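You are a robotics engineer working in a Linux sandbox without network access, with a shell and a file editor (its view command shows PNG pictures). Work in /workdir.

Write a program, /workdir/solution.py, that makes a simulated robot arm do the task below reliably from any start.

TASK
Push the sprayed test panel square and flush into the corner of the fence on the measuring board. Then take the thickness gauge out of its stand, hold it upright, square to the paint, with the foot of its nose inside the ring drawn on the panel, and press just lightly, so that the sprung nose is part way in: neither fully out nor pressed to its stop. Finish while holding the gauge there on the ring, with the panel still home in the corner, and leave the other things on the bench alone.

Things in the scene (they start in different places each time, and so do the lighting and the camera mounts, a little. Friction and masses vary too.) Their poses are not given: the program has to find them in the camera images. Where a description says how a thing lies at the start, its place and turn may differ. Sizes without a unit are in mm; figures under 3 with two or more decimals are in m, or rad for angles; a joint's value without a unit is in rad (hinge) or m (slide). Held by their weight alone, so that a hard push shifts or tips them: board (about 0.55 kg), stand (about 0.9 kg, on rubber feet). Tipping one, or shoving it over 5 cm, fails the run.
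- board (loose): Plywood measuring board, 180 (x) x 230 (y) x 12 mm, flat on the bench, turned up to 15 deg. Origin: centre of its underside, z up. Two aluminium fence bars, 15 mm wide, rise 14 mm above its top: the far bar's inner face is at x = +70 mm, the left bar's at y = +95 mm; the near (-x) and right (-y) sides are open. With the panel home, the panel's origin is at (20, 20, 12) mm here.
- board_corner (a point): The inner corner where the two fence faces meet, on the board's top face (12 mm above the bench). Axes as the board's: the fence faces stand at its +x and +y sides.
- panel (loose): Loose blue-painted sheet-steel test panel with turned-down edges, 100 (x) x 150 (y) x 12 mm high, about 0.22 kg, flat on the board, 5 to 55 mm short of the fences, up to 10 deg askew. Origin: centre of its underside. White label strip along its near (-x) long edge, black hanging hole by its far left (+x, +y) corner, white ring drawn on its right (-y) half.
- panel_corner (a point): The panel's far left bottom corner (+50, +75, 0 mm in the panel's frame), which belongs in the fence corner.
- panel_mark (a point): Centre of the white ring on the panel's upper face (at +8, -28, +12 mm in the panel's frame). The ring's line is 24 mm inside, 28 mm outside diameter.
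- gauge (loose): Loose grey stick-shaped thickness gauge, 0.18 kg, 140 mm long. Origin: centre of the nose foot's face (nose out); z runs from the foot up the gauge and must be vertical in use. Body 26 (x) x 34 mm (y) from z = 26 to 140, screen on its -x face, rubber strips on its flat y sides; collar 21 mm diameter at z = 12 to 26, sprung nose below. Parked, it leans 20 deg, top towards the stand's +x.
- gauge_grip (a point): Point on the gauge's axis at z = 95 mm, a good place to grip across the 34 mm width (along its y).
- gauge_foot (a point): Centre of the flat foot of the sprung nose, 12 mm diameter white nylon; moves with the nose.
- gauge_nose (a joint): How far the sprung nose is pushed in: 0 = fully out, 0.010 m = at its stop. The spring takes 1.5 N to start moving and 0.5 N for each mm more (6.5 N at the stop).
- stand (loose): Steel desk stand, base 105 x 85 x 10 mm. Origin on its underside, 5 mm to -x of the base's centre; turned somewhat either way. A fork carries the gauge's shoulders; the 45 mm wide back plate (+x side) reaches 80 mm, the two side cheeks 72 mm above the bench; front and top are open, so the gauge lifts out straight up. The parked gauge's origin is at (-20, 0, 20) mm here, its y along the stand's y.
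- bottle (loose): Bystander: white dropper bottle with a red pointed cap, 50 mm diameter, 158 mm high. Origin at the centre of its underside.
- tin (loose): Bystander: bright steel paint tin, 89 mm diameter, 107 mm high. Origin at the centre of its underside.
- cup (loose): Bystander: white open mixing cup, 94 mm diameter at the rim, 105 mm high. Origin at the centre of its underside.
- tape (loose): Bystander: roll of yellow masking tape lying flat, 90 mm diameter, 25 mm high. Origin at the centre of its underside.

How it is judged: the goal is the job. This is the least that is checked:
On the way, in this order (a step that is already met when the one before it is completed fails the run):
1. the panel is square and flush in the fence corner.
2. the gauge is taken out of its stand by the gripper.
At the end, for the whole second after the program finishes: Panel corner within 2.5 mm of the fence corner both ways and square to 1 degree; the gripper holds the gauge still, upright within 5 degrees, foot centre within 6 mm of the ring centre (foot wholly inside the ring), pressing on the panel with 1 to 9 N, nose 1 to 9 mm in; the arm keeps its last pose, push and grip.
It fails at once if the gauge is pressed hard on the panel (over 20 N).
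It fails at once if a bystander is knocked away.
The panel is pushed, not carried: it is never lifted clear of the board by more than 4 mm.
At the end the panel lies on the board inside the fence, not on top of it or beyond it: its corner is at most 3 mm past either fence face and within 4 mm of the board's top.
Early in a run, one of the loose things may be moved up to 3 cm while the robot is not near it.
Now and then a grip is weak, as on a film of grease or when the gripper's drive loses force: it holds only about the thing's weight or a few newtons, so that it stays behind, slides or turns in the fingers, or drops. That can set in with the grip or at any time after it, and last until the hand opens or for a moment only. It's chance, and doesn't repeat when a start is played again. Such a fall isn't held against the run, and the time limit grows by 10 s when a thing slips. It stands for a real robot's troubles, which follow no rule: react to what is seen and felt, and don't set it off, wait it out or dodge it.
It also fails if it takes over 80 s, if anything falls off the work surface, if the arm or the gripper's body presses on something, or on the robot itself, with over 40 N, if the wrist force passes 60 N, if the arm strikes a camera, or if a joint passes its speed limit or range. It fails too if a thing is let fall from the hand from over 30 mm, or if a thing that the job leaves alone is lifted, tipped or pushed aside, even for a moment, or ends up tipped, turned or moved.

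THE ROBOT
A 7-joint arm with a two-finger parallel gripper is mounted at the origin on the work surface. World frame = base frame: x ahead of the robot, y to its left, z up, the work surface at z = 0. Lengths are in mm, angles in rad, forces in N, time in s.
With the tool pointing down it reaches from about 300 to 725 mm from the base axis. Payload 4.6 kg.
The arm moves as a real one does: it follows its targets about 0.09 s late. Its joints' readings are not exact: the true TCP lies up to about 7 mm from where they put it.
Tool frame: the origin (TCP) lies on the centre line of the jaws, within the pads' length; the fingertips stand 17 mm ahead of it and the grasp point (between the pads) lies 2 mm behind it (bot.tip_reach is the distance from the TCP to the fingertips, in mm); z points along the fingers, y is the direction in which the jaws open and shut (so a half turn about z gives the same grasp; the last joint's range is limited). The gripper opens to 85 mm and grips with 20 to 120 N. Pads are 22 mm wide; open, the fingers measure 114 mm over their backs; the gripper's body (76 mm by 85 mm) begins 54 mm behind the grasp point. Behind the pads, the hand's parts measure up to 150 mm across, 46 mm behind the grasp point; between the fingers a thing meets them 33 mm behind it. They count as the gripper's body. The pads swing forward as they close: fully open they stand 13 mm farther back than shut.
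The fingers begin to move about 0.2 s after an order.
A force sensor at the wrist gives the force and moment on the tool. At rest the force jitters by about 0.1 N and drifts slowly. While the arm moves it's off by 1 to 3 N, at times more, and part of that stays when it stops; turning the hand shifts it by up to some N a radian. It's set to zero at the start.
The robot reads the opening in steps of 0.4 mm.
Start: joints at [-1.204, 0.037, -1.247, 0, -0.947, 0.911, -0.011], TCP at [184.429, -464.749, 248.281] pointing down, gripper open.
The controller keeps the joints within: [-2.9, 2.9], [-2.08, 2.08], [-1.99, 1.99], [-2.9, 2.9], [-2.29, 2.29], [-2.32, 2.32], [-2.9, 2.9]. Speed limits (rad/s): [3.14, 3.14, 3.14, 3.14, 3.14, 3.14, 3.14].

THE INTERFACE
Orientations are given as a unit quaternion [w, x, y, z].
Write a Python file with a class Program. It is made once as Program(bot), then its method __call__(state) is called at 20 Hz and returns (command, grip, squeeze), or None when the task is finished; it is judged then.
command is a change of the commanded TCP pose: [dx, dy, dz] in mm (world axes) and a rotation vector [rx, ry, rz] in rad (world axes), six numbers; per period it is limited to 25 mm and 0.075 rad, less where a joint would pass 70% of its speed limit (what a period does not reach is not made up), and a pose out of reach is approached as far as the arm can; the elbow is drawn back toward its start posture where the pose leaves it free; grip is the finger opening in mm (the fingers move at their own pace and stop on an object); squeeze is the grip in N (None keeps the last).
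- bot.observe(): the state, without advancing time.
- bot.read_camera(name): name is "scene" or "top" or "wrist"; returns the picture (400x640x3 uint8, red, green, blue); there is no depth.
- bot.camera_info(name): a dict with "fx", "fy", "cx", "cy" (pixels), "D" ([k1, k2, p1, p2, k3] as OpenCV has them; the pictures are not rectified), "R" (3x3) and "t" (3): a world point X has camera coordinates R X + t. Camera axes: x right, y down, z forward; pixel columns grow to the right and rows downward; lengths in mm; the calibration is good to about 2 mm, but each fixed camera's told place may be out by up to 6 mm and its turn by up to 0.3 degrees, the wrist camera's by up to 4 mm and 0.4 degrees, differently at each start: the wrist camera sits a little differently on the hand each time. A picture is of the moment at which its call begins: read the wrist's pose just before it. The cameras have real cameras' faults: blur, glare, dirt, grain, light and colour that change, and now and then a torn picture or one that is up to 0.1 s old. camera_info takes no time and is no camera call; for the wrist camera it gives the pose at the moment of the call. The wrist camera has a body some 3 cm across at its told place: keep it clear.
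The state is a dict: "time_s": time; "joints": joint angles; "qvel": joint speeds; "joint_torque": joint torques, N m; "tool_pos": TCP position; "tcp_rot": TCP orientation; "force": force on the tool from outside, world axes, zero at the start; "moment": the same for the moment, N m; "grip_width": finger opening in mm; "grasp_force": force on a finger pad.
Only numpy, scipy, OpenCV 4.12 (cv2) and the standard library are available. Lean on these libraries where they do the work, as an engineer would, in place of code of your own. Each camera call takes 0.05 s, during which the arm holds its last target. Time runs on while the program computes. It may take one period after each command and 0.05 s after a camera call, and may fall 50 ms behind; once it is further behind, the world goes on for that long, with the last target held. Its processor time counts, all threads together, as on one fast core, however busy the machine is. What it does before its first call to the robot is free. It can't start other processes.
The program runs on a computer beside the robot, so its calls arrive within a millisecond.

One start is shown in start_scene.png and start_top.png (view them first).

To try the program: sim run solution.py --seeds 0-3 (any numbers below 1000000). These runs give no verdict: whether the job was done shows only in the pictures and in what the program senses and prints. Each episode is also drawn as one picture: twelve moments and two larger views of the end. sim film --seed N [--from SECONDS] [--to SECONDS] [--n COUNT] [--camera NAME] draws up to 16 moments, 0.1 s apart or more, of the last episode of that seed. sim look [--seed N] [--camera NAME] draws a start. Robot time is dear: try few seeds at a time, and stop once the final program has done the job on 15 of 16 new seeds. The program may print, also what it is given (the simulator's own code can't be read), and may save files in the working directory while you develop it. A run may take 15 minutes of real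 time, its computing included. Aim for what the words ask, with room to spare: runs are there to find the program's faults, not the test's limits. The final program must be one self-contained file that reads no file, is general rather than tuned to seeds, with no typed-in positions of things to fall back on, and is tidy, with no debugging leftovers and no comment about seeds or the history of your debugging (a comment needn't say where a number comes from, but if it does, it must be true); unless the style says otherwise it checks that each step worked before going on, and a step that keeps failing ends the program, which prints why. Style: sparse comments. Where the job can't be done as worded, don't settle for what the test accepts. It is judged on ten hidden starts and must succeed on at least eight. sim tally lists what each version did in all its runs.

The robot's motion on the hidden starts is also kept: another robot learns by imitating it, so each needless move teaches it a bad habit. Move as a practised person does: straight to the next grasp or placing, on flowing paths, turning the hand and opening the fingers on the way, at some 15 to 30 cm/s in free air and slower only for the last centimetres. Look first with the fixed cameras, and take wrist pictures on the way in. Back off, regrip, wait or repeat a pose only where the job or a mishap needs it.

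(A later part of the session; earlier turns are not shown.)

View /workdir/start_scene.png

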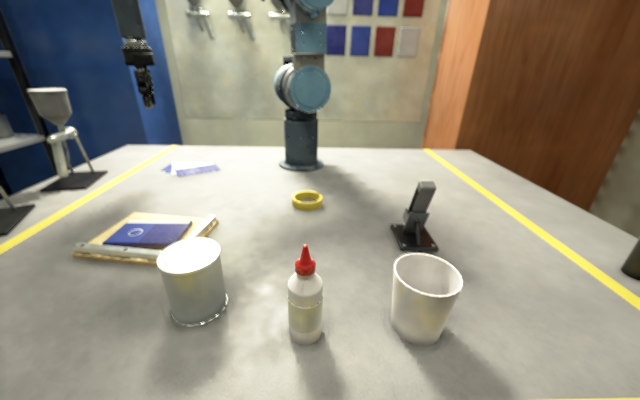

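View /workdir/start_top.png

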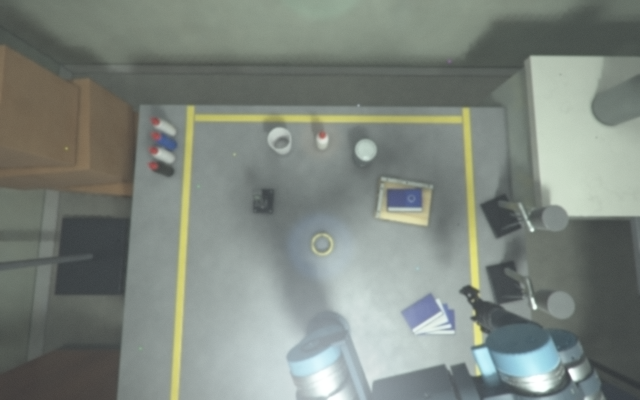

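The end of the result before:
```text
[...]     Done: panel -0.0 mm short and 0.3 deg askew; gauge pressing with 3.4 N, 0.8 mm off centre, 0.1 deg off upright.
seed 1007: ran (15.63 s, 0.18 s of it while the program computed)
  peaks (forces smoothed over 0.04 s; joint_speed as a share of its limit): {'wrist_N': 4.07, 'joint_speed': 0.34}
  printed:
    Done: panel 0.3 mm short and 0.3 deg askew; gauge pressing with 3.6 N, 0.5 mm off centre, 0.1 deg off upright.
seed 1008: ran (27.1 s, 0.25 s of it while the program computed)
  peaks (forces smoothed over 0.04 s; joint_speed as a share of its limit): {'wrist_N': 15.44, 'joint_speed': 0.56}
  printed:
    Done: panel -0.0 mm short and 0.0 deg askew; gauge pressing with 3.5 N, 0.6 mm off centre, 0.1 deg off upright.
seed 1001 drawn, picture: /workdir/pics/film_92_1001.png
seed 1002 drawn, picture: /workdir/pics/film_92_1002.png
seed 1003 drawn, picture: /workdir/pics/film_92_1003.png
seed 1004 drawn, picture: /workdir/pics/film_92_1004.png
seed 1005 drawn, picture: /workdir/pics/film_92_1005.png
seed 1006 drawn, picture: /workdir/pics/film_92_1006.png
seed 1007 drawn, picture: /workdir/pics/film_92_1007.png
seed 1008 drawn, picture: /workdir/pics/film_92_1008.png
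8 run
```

```bash
cd /workdir && sim run solution.py --seeds 1009-1016 | grep -v "printed:\|drawn"; cat > ends.py <<'EOF'
import sys,glob,cv2,numpy as np
c=[]
for s in sys.argv[1:]:
    f=sorted(glob.glob(f'pics/film_*_{s}.png'))[-1]; im=cv2.imread(f)
    a=cv2.resize(im[675:,:600],(480,368)); b=cv2.resize(im[450:675,900:1200][30:200,40:260],(476,368),interpolation=cv2.INTER_CUBIC)
    r=np.hstack([a,b]); r=cv2.convertScaleAbs(r,alpha=1.3); cv2.putText(r,s,(5,360),0,1,(0,255,255),2); c.append(r)
cv2.imwrite('a.png',np.vstack([np.hstack(c[i:i+2]) for i in range(0,len(c),2)]))
EOF
python ends.py 1001 1002 1003 1004 1005 1006 1007 1008; cp a.png b.png; python ends.py 1009 1010 1011 1012 1013 1014 1015 1016
```

View /workdir/b.png

View /workdir/a.png

```text
seed 1009: ran (17.51 s, 0.31 s of it while the program computed)
  peaks (forces smoothed over 0.04 s; joint_speed as a share of its limit): {'wrist_N': 8.31, 'joint_speed': 0.39}
    Done: panel -0.1 mm short and 0.1 deg askew; gauge pressing with 3.6 N, 0.3 mm off centre, 0.0 deg off upright.
seed 1010: ran (15.47 s, 0.23 s of it while the program computed)
  peaks (forces smoothed over 0.04 s; joint_speed as a share of its limit): {'wrist_N': 3.92, 'joint_speed': 0.42}
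    Done: panel 0.2 mm short and 0.3 deg askew; gauge pressing with 3.5 N, 0.8 mm off centre, 0.1 deg off upright.
seed 1011: ran (15.32 s, 0.22 s of it while the program computed)
  peaks (forces smoothed over 0.04 s; joint_speed as a share of its limit): {'wrist_N': 4.28, 'joint_speed': 0.29}
    Done: panel 0.9 mm short and 0.2 deg askew; gauge pressing with 3.7 N, 0.6 mm off centre, 0.1 deg off upright.
seed 1012: ran (16.29 s, 0.29 s of it while the program computed)
  peaks (forces smoothed over 0.04 s; joint_speed as a share of its limit): {'wrist_N': 4.14, 'joint_speed': 0.37}
    Done: panel -0.1 mm short and 0.2 deg askew; gauge pressing with 3.9 N, 0.9 mm off centre, 0.1 deg off upright.
seed 1013: ran (16.22 s, 0.07 s of it while the program computed)
  peaks (forces smoothed over 0.04 s; joint_speed as a share of its limit): {'wrist_N': 4.06, 'joint_speed': 0.28}
    Done: panel -0.2 mm short and 0.2 deg askew; gauge pressing with 4.0 N, 0.7 mm off centre, 0.0 deg off upright.
seed 1014: ran (15.47 s, 0.07 s of it while the program computed)
  peaks (forces smoothed over 0.04 s; joint_speed as a share of its limit): {'wrist_N': 5.27, 'joint_speed': 0.36}
    Done: panel 0.2 mm short and 0.3 deg askew; gauge pressing with 3.7 N, 0.5 mm off centre, 0.1 deg off upright.
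seed 1015: ran (17.21 s, 0.21 s of it while the program computed)
  peaks (forces smoothed over 0.04 s; joint_speed as a share of its limit): {'wrist_N': 4.09, 'joint_speed': 0.33}
    Done: panel 0.7 mm short and 0.3 deg askew; gauge pressing with 3.1 N, 0.4 mm off centre, 0.1 deg off upright.
seed 1016: ran (15.21 s, 0.11 s of it while the program computed)
  peaks (forces smoothed over 0.04 s; joint_speed as a share of its limit): {'wrist_N': 6.0, 'joint_speed': 0.37}
    Done: panel -0.1 mm short and 0.1 deg askew; gauge pressing with 4.1 N, 0.6 mm off centre, 0.1 deg off upright.
8 run
```

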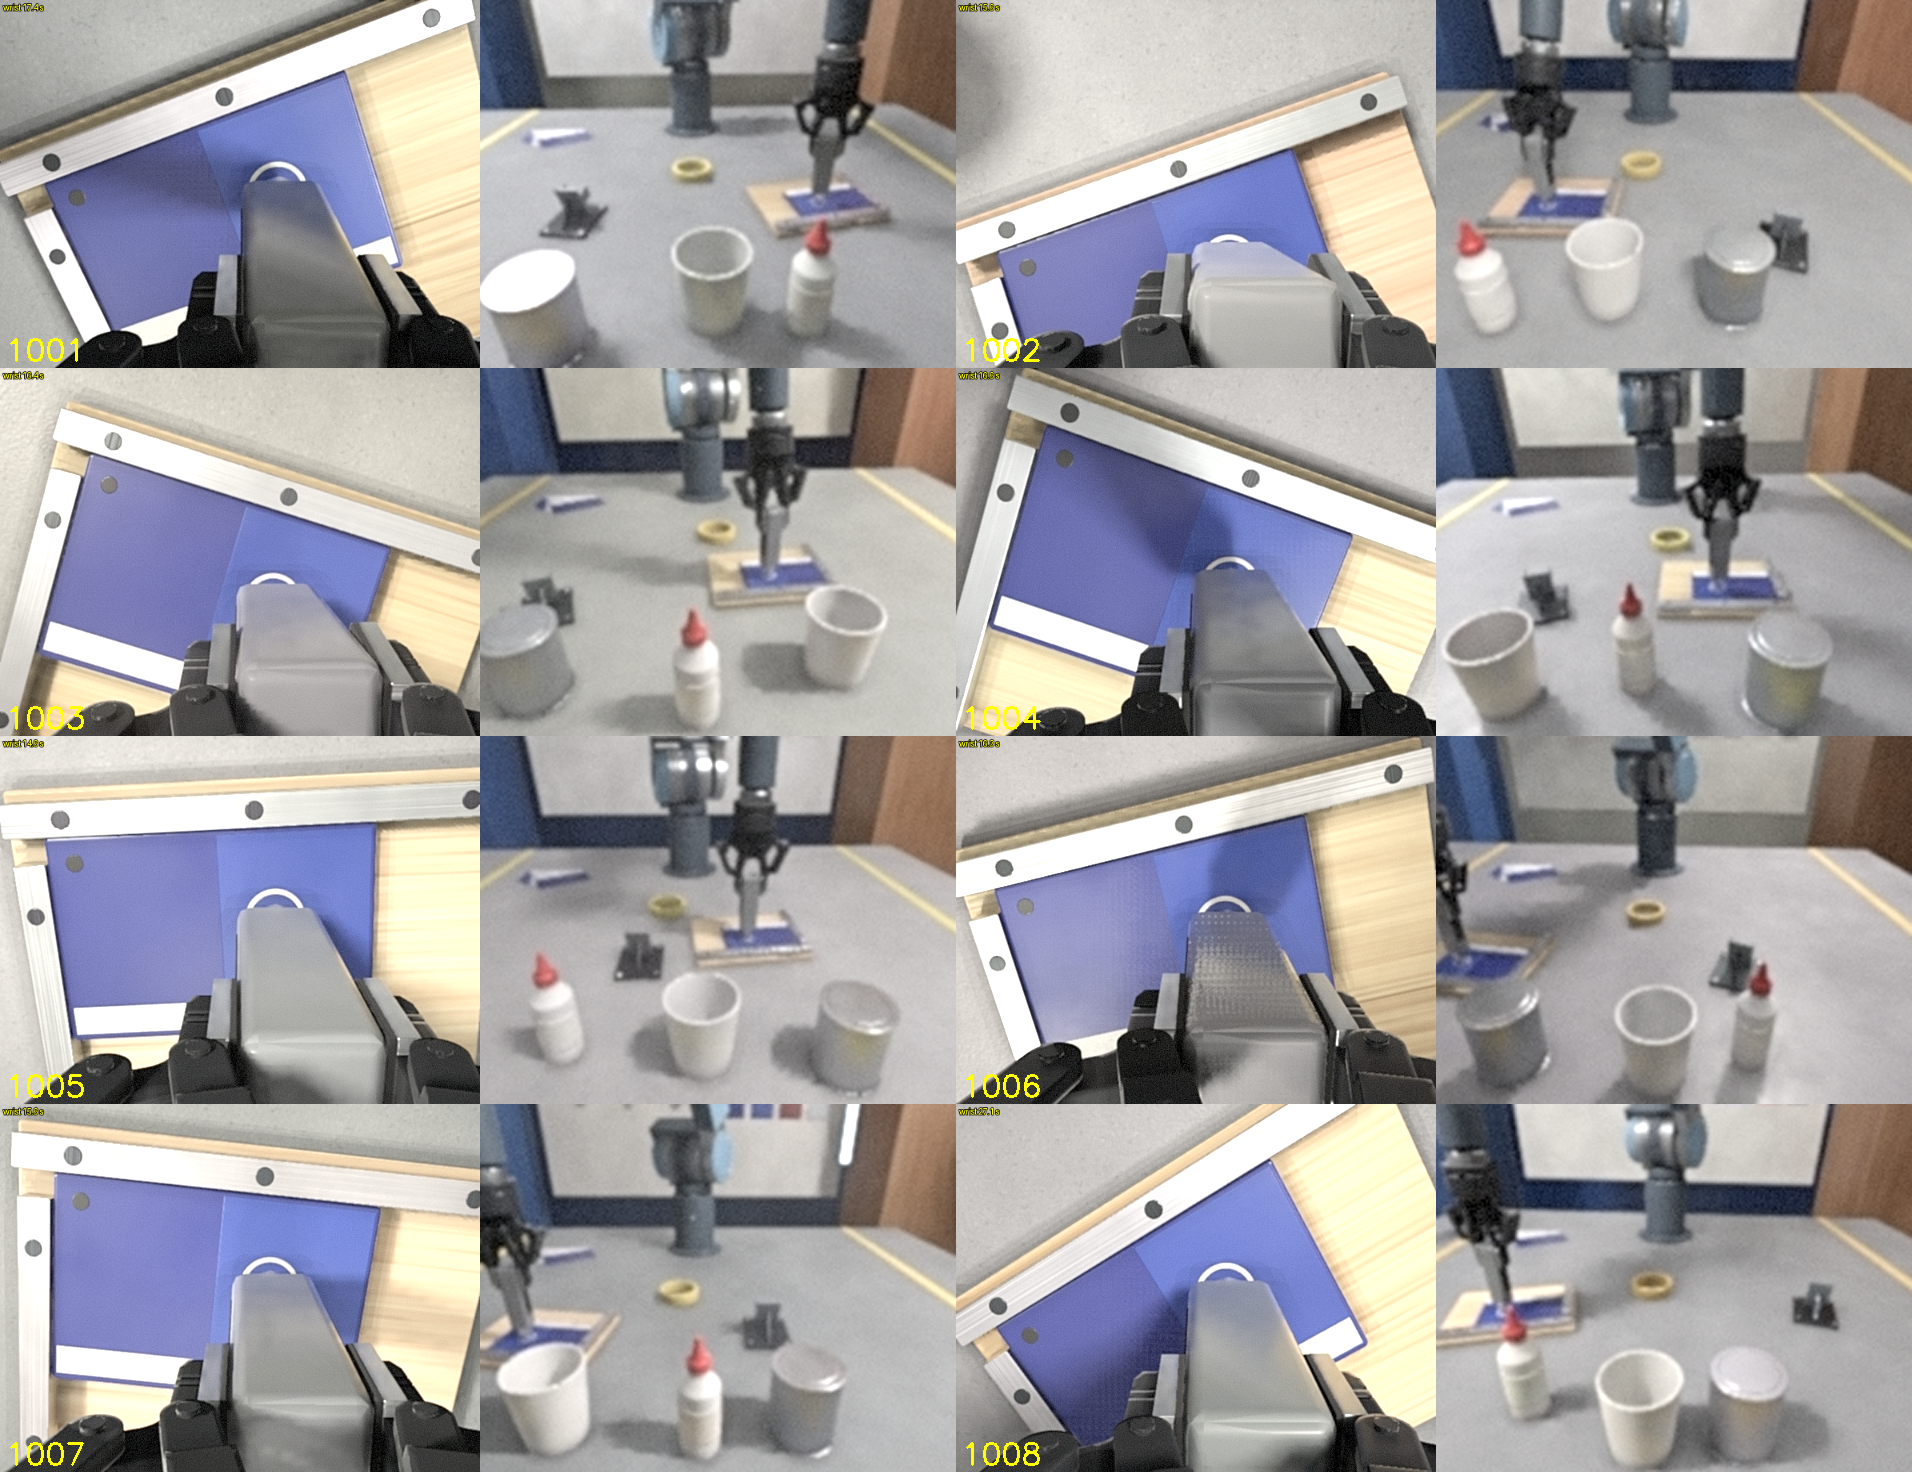

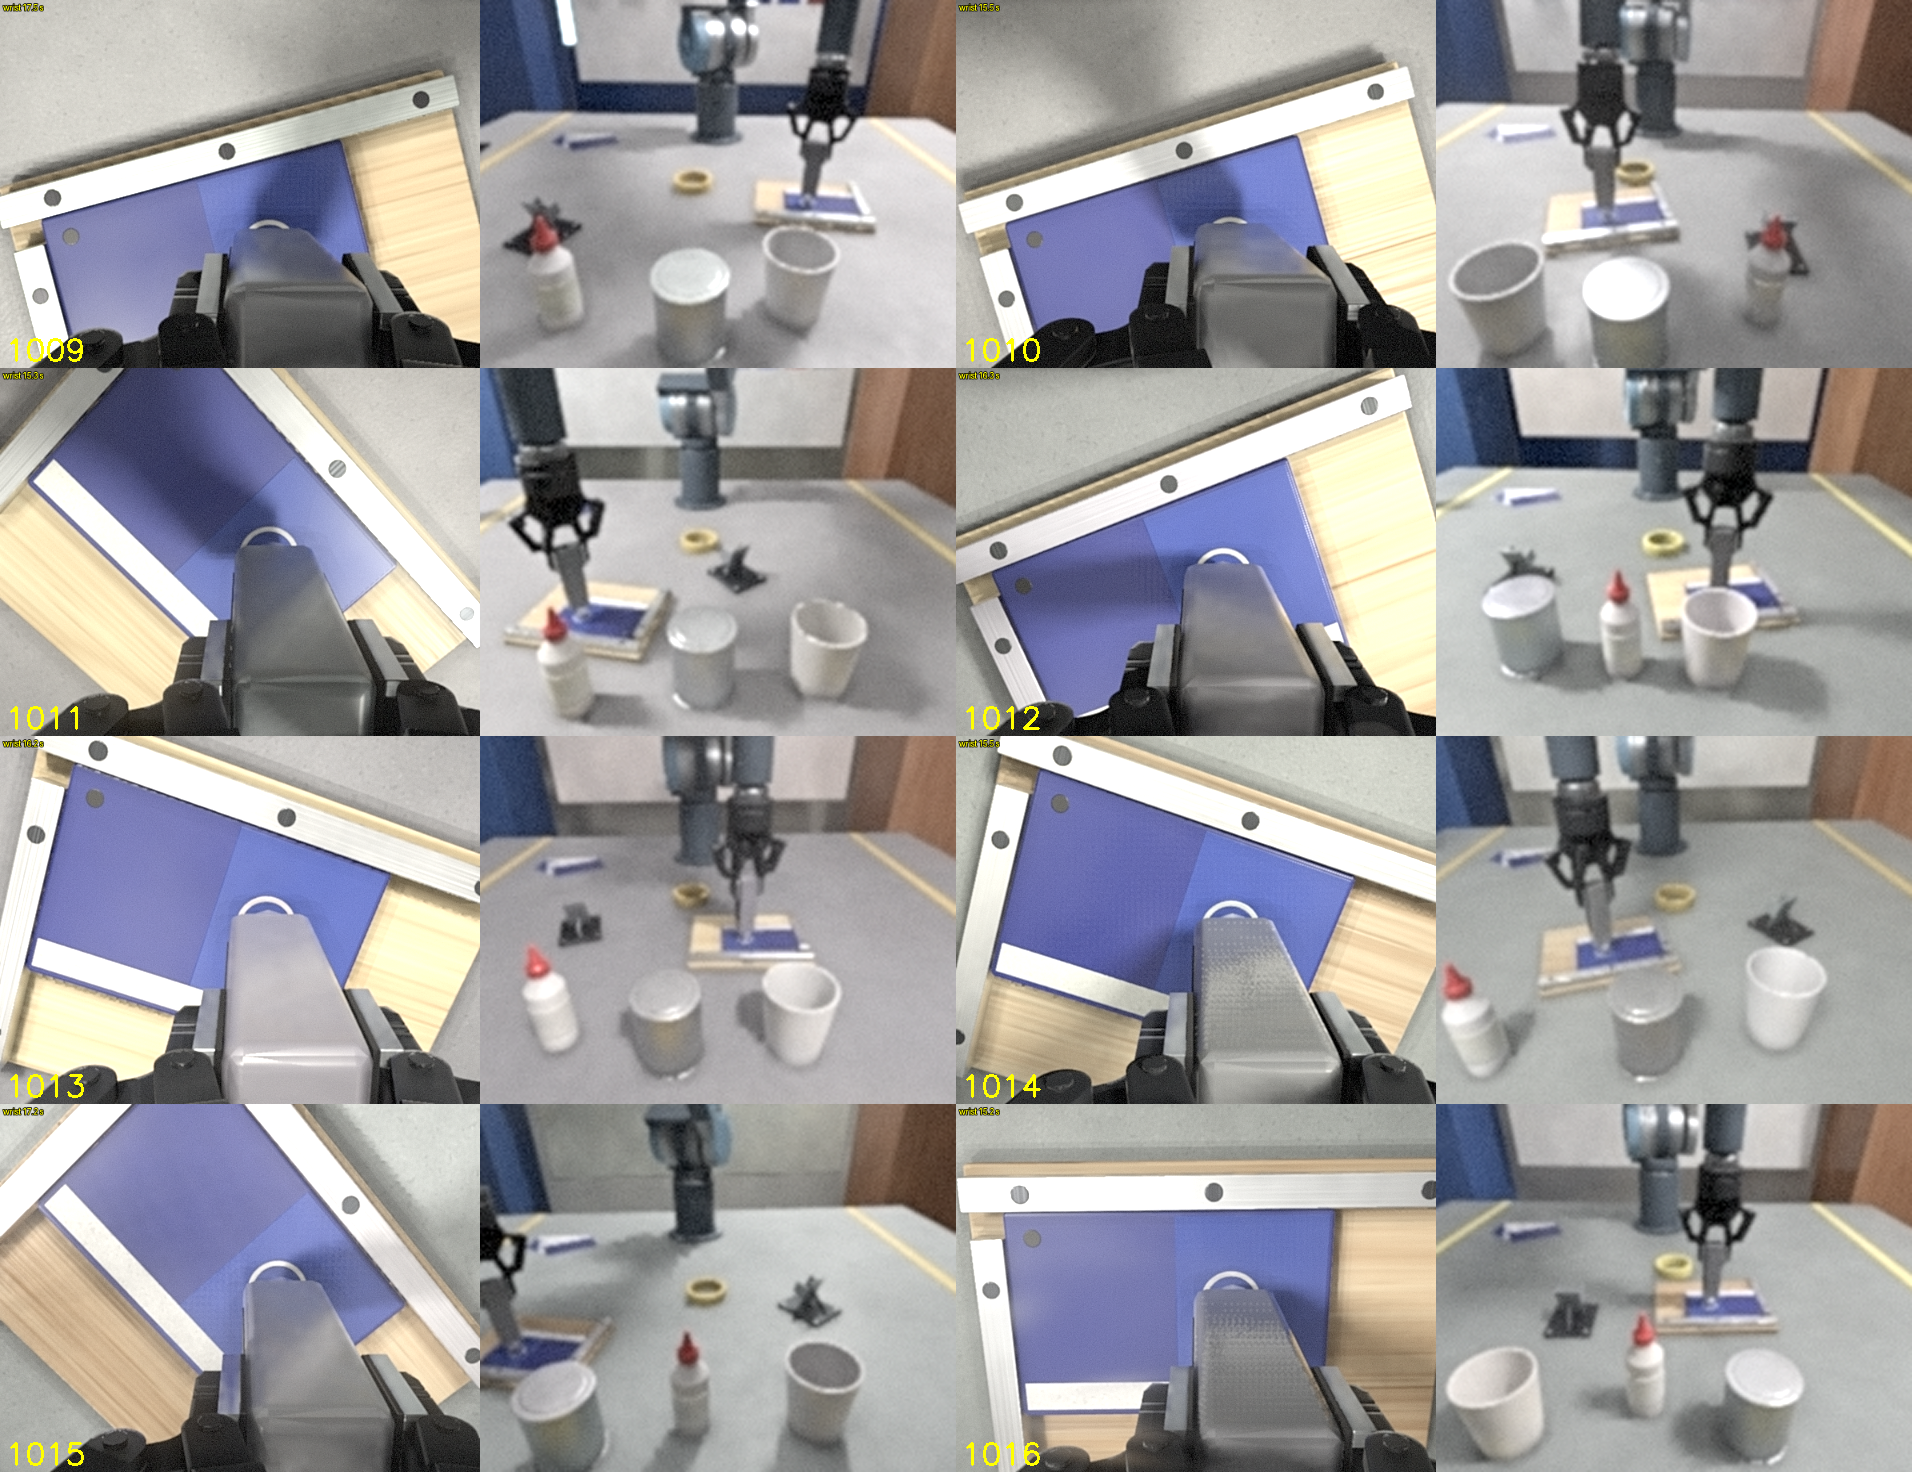

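```bash
cd /workdir && sim tally; md5sum solution.py; grep -n "open(\|import \|seed" solution.py; grep -n "#" solution.py
```

View /workdir/pics/film_92_1008.png

```text
versions 1-8: 39 runs
version 9, dev.py: 6 runs, on seeds 0,12,15-17,30; peak wrist force 8 N, highest fall 0 mm, largest shift of a thing to be left alone 0 mm
version 10, dev.py: 2 runs, on seeds 0,17; peak wrist force 21 N, highest fall 0 mm, largest shift of a thing to be left alone 0 mm
version 11, dev.py: 6 runs, on seeds 0,17-18,20-22; peak wrist force 15 N, highest fall 0 mm, largest shift of a thing to be left alone 4 mm
version 12, dev.py: 3 runs, on seeds 20,22-23; peak wrist force 14 N, highest fall 0 mm, largest shift of a thing to be left alone 0 mm
version 13, dev.py: 3 runs, on seeds 0,17-18; peak wrist force 9 N, highest fall 82 mm, largest shift of a thing to be left alone 0 mm
version 14, dev.py: 3 runs, on seeds 0,17-18; peak wrist force 4 N, highest fall 92 mm, largest shift of a thing to be left alone 0 mm
version 15, dev.py: 5 runs, on seeds 0,18,20-21,23; peak wrist force 16 N, highest fall 69 mm, largest shift of a thing to be left alone 0 mm
version 16, dev.py: 5 runs, on seeds 0,18,20-21,23; peak wrist force 10 N, highest fall 74 mm, largest shift of a thing to be left alone 0 mm
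version 17, dev.py: 8 runs, on seeds 24-29,31,42; peak wrist force 15 N, highest fall 0 mm, largest shift of a thing to be left alone 0 mm
version 18, dev.py: 3 runs, on seeds 0,20,25; peak wrist force 15 N, highest fall 9 mm, largest shift of a thing to be left alone 0 mm
version 19, dev.py: 1 runs, on seeds 25; peak wrist force 4 N, highest fall 0 mm, largest shift of a thing to be left alone 0 mm
version 20, solution.py as it stands: 16 runs, on seeds 1001-1016; peak wrist force 15 N, highest fall 0 mm, largest shift of a thing to be left alone 0 mm
c9828291cf41a112ba759b94825da00a  solution.py
5:from collections import deque
6:from functools import cached_property
7:from itertools import product
9:import cv2
10:import numpy as np
11:from scipy.interpolate import BSpline
12:from scipy.ndimage import maximum_filter
13:from scipy.spatial import Delaunay
14:from scipy.spatial.transform import Rotation
49:# What the inside of an outline looks like, compared with its outside.
289:# Gripped this high, the gauge's top stays clear of the links between the fingers.
295:# The hand, its camera and the forearm as spheres in the tool frame: x, y, z, radius.
334:# A gauge lying with its screen, a rubber strip or its back upward: its edges about its middle, and its pose.
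344:# How far a fit may stray from its start: x, y, z, and the turns about them.
460:        # Leaning far away from the camera, the gauge hides its own length.
532:        # A picture holds the arm for a period: the steps on either side make up for it.
558:    # Motion
641:    # Seeing
681:        # Shadows can look like the base from above, but they have no gauge standing in them.
792:                    # A bare outline is more easily matched by chance than one with marks.
837:    # The job
915:        # Rolled, the hand carries its left finger over the panel while the right one goes round the corner.
930:            # The moment shows a side force at the fingertips far more finely than the force reading does.
967:        # With a positive lean the wrist camera will face the board when the gauge is upright.
977:            # Tilting late keeps the whole stand in the wrist picture.
1127:        # The fingers take a moment to close on nothing, so the gauge left them some steps back.
```

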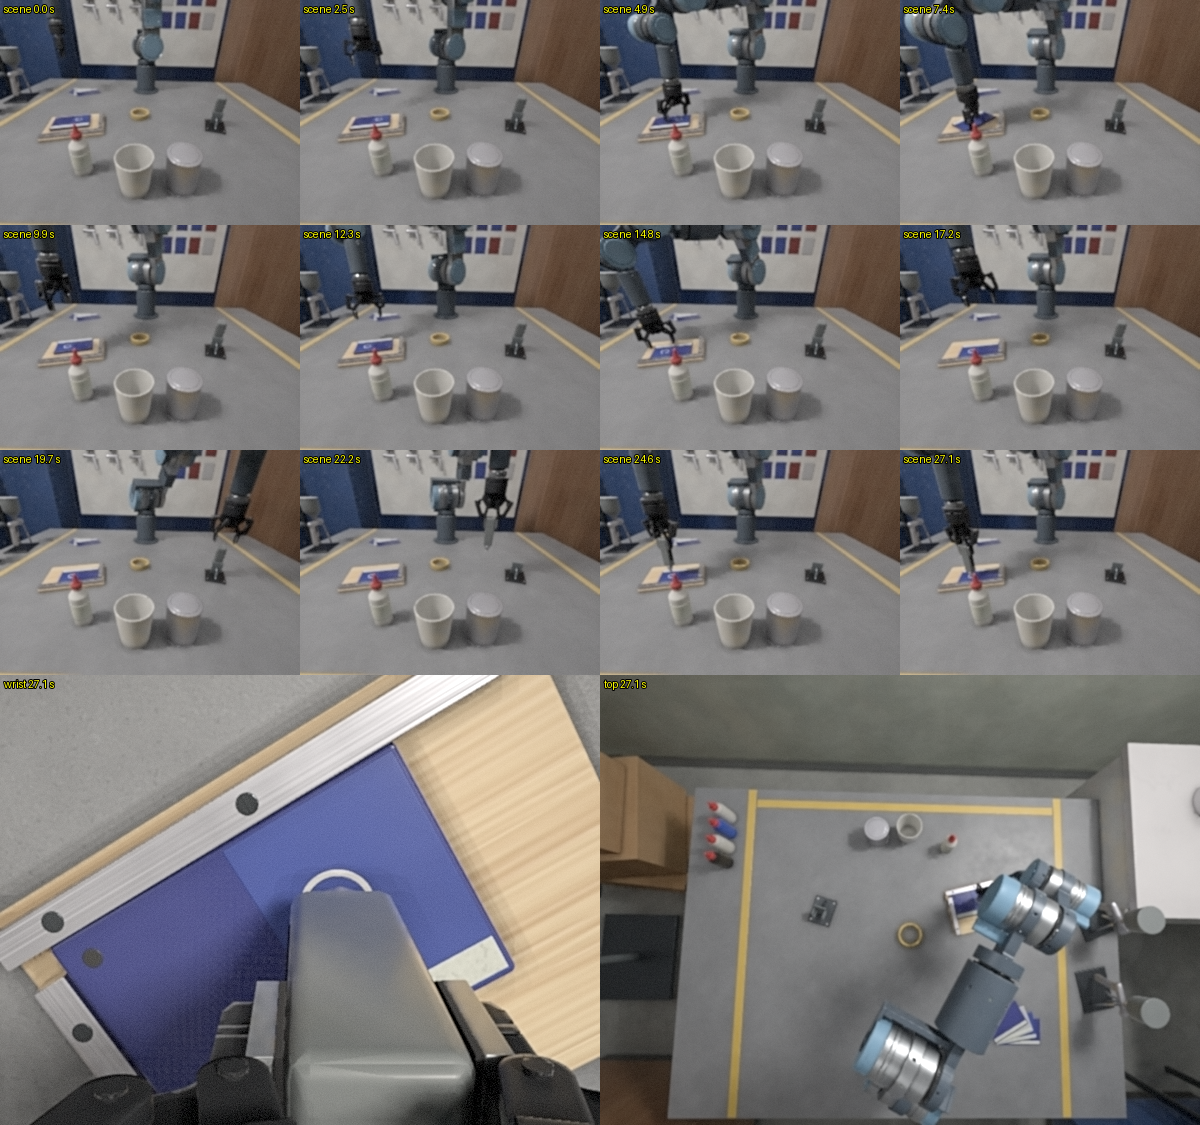

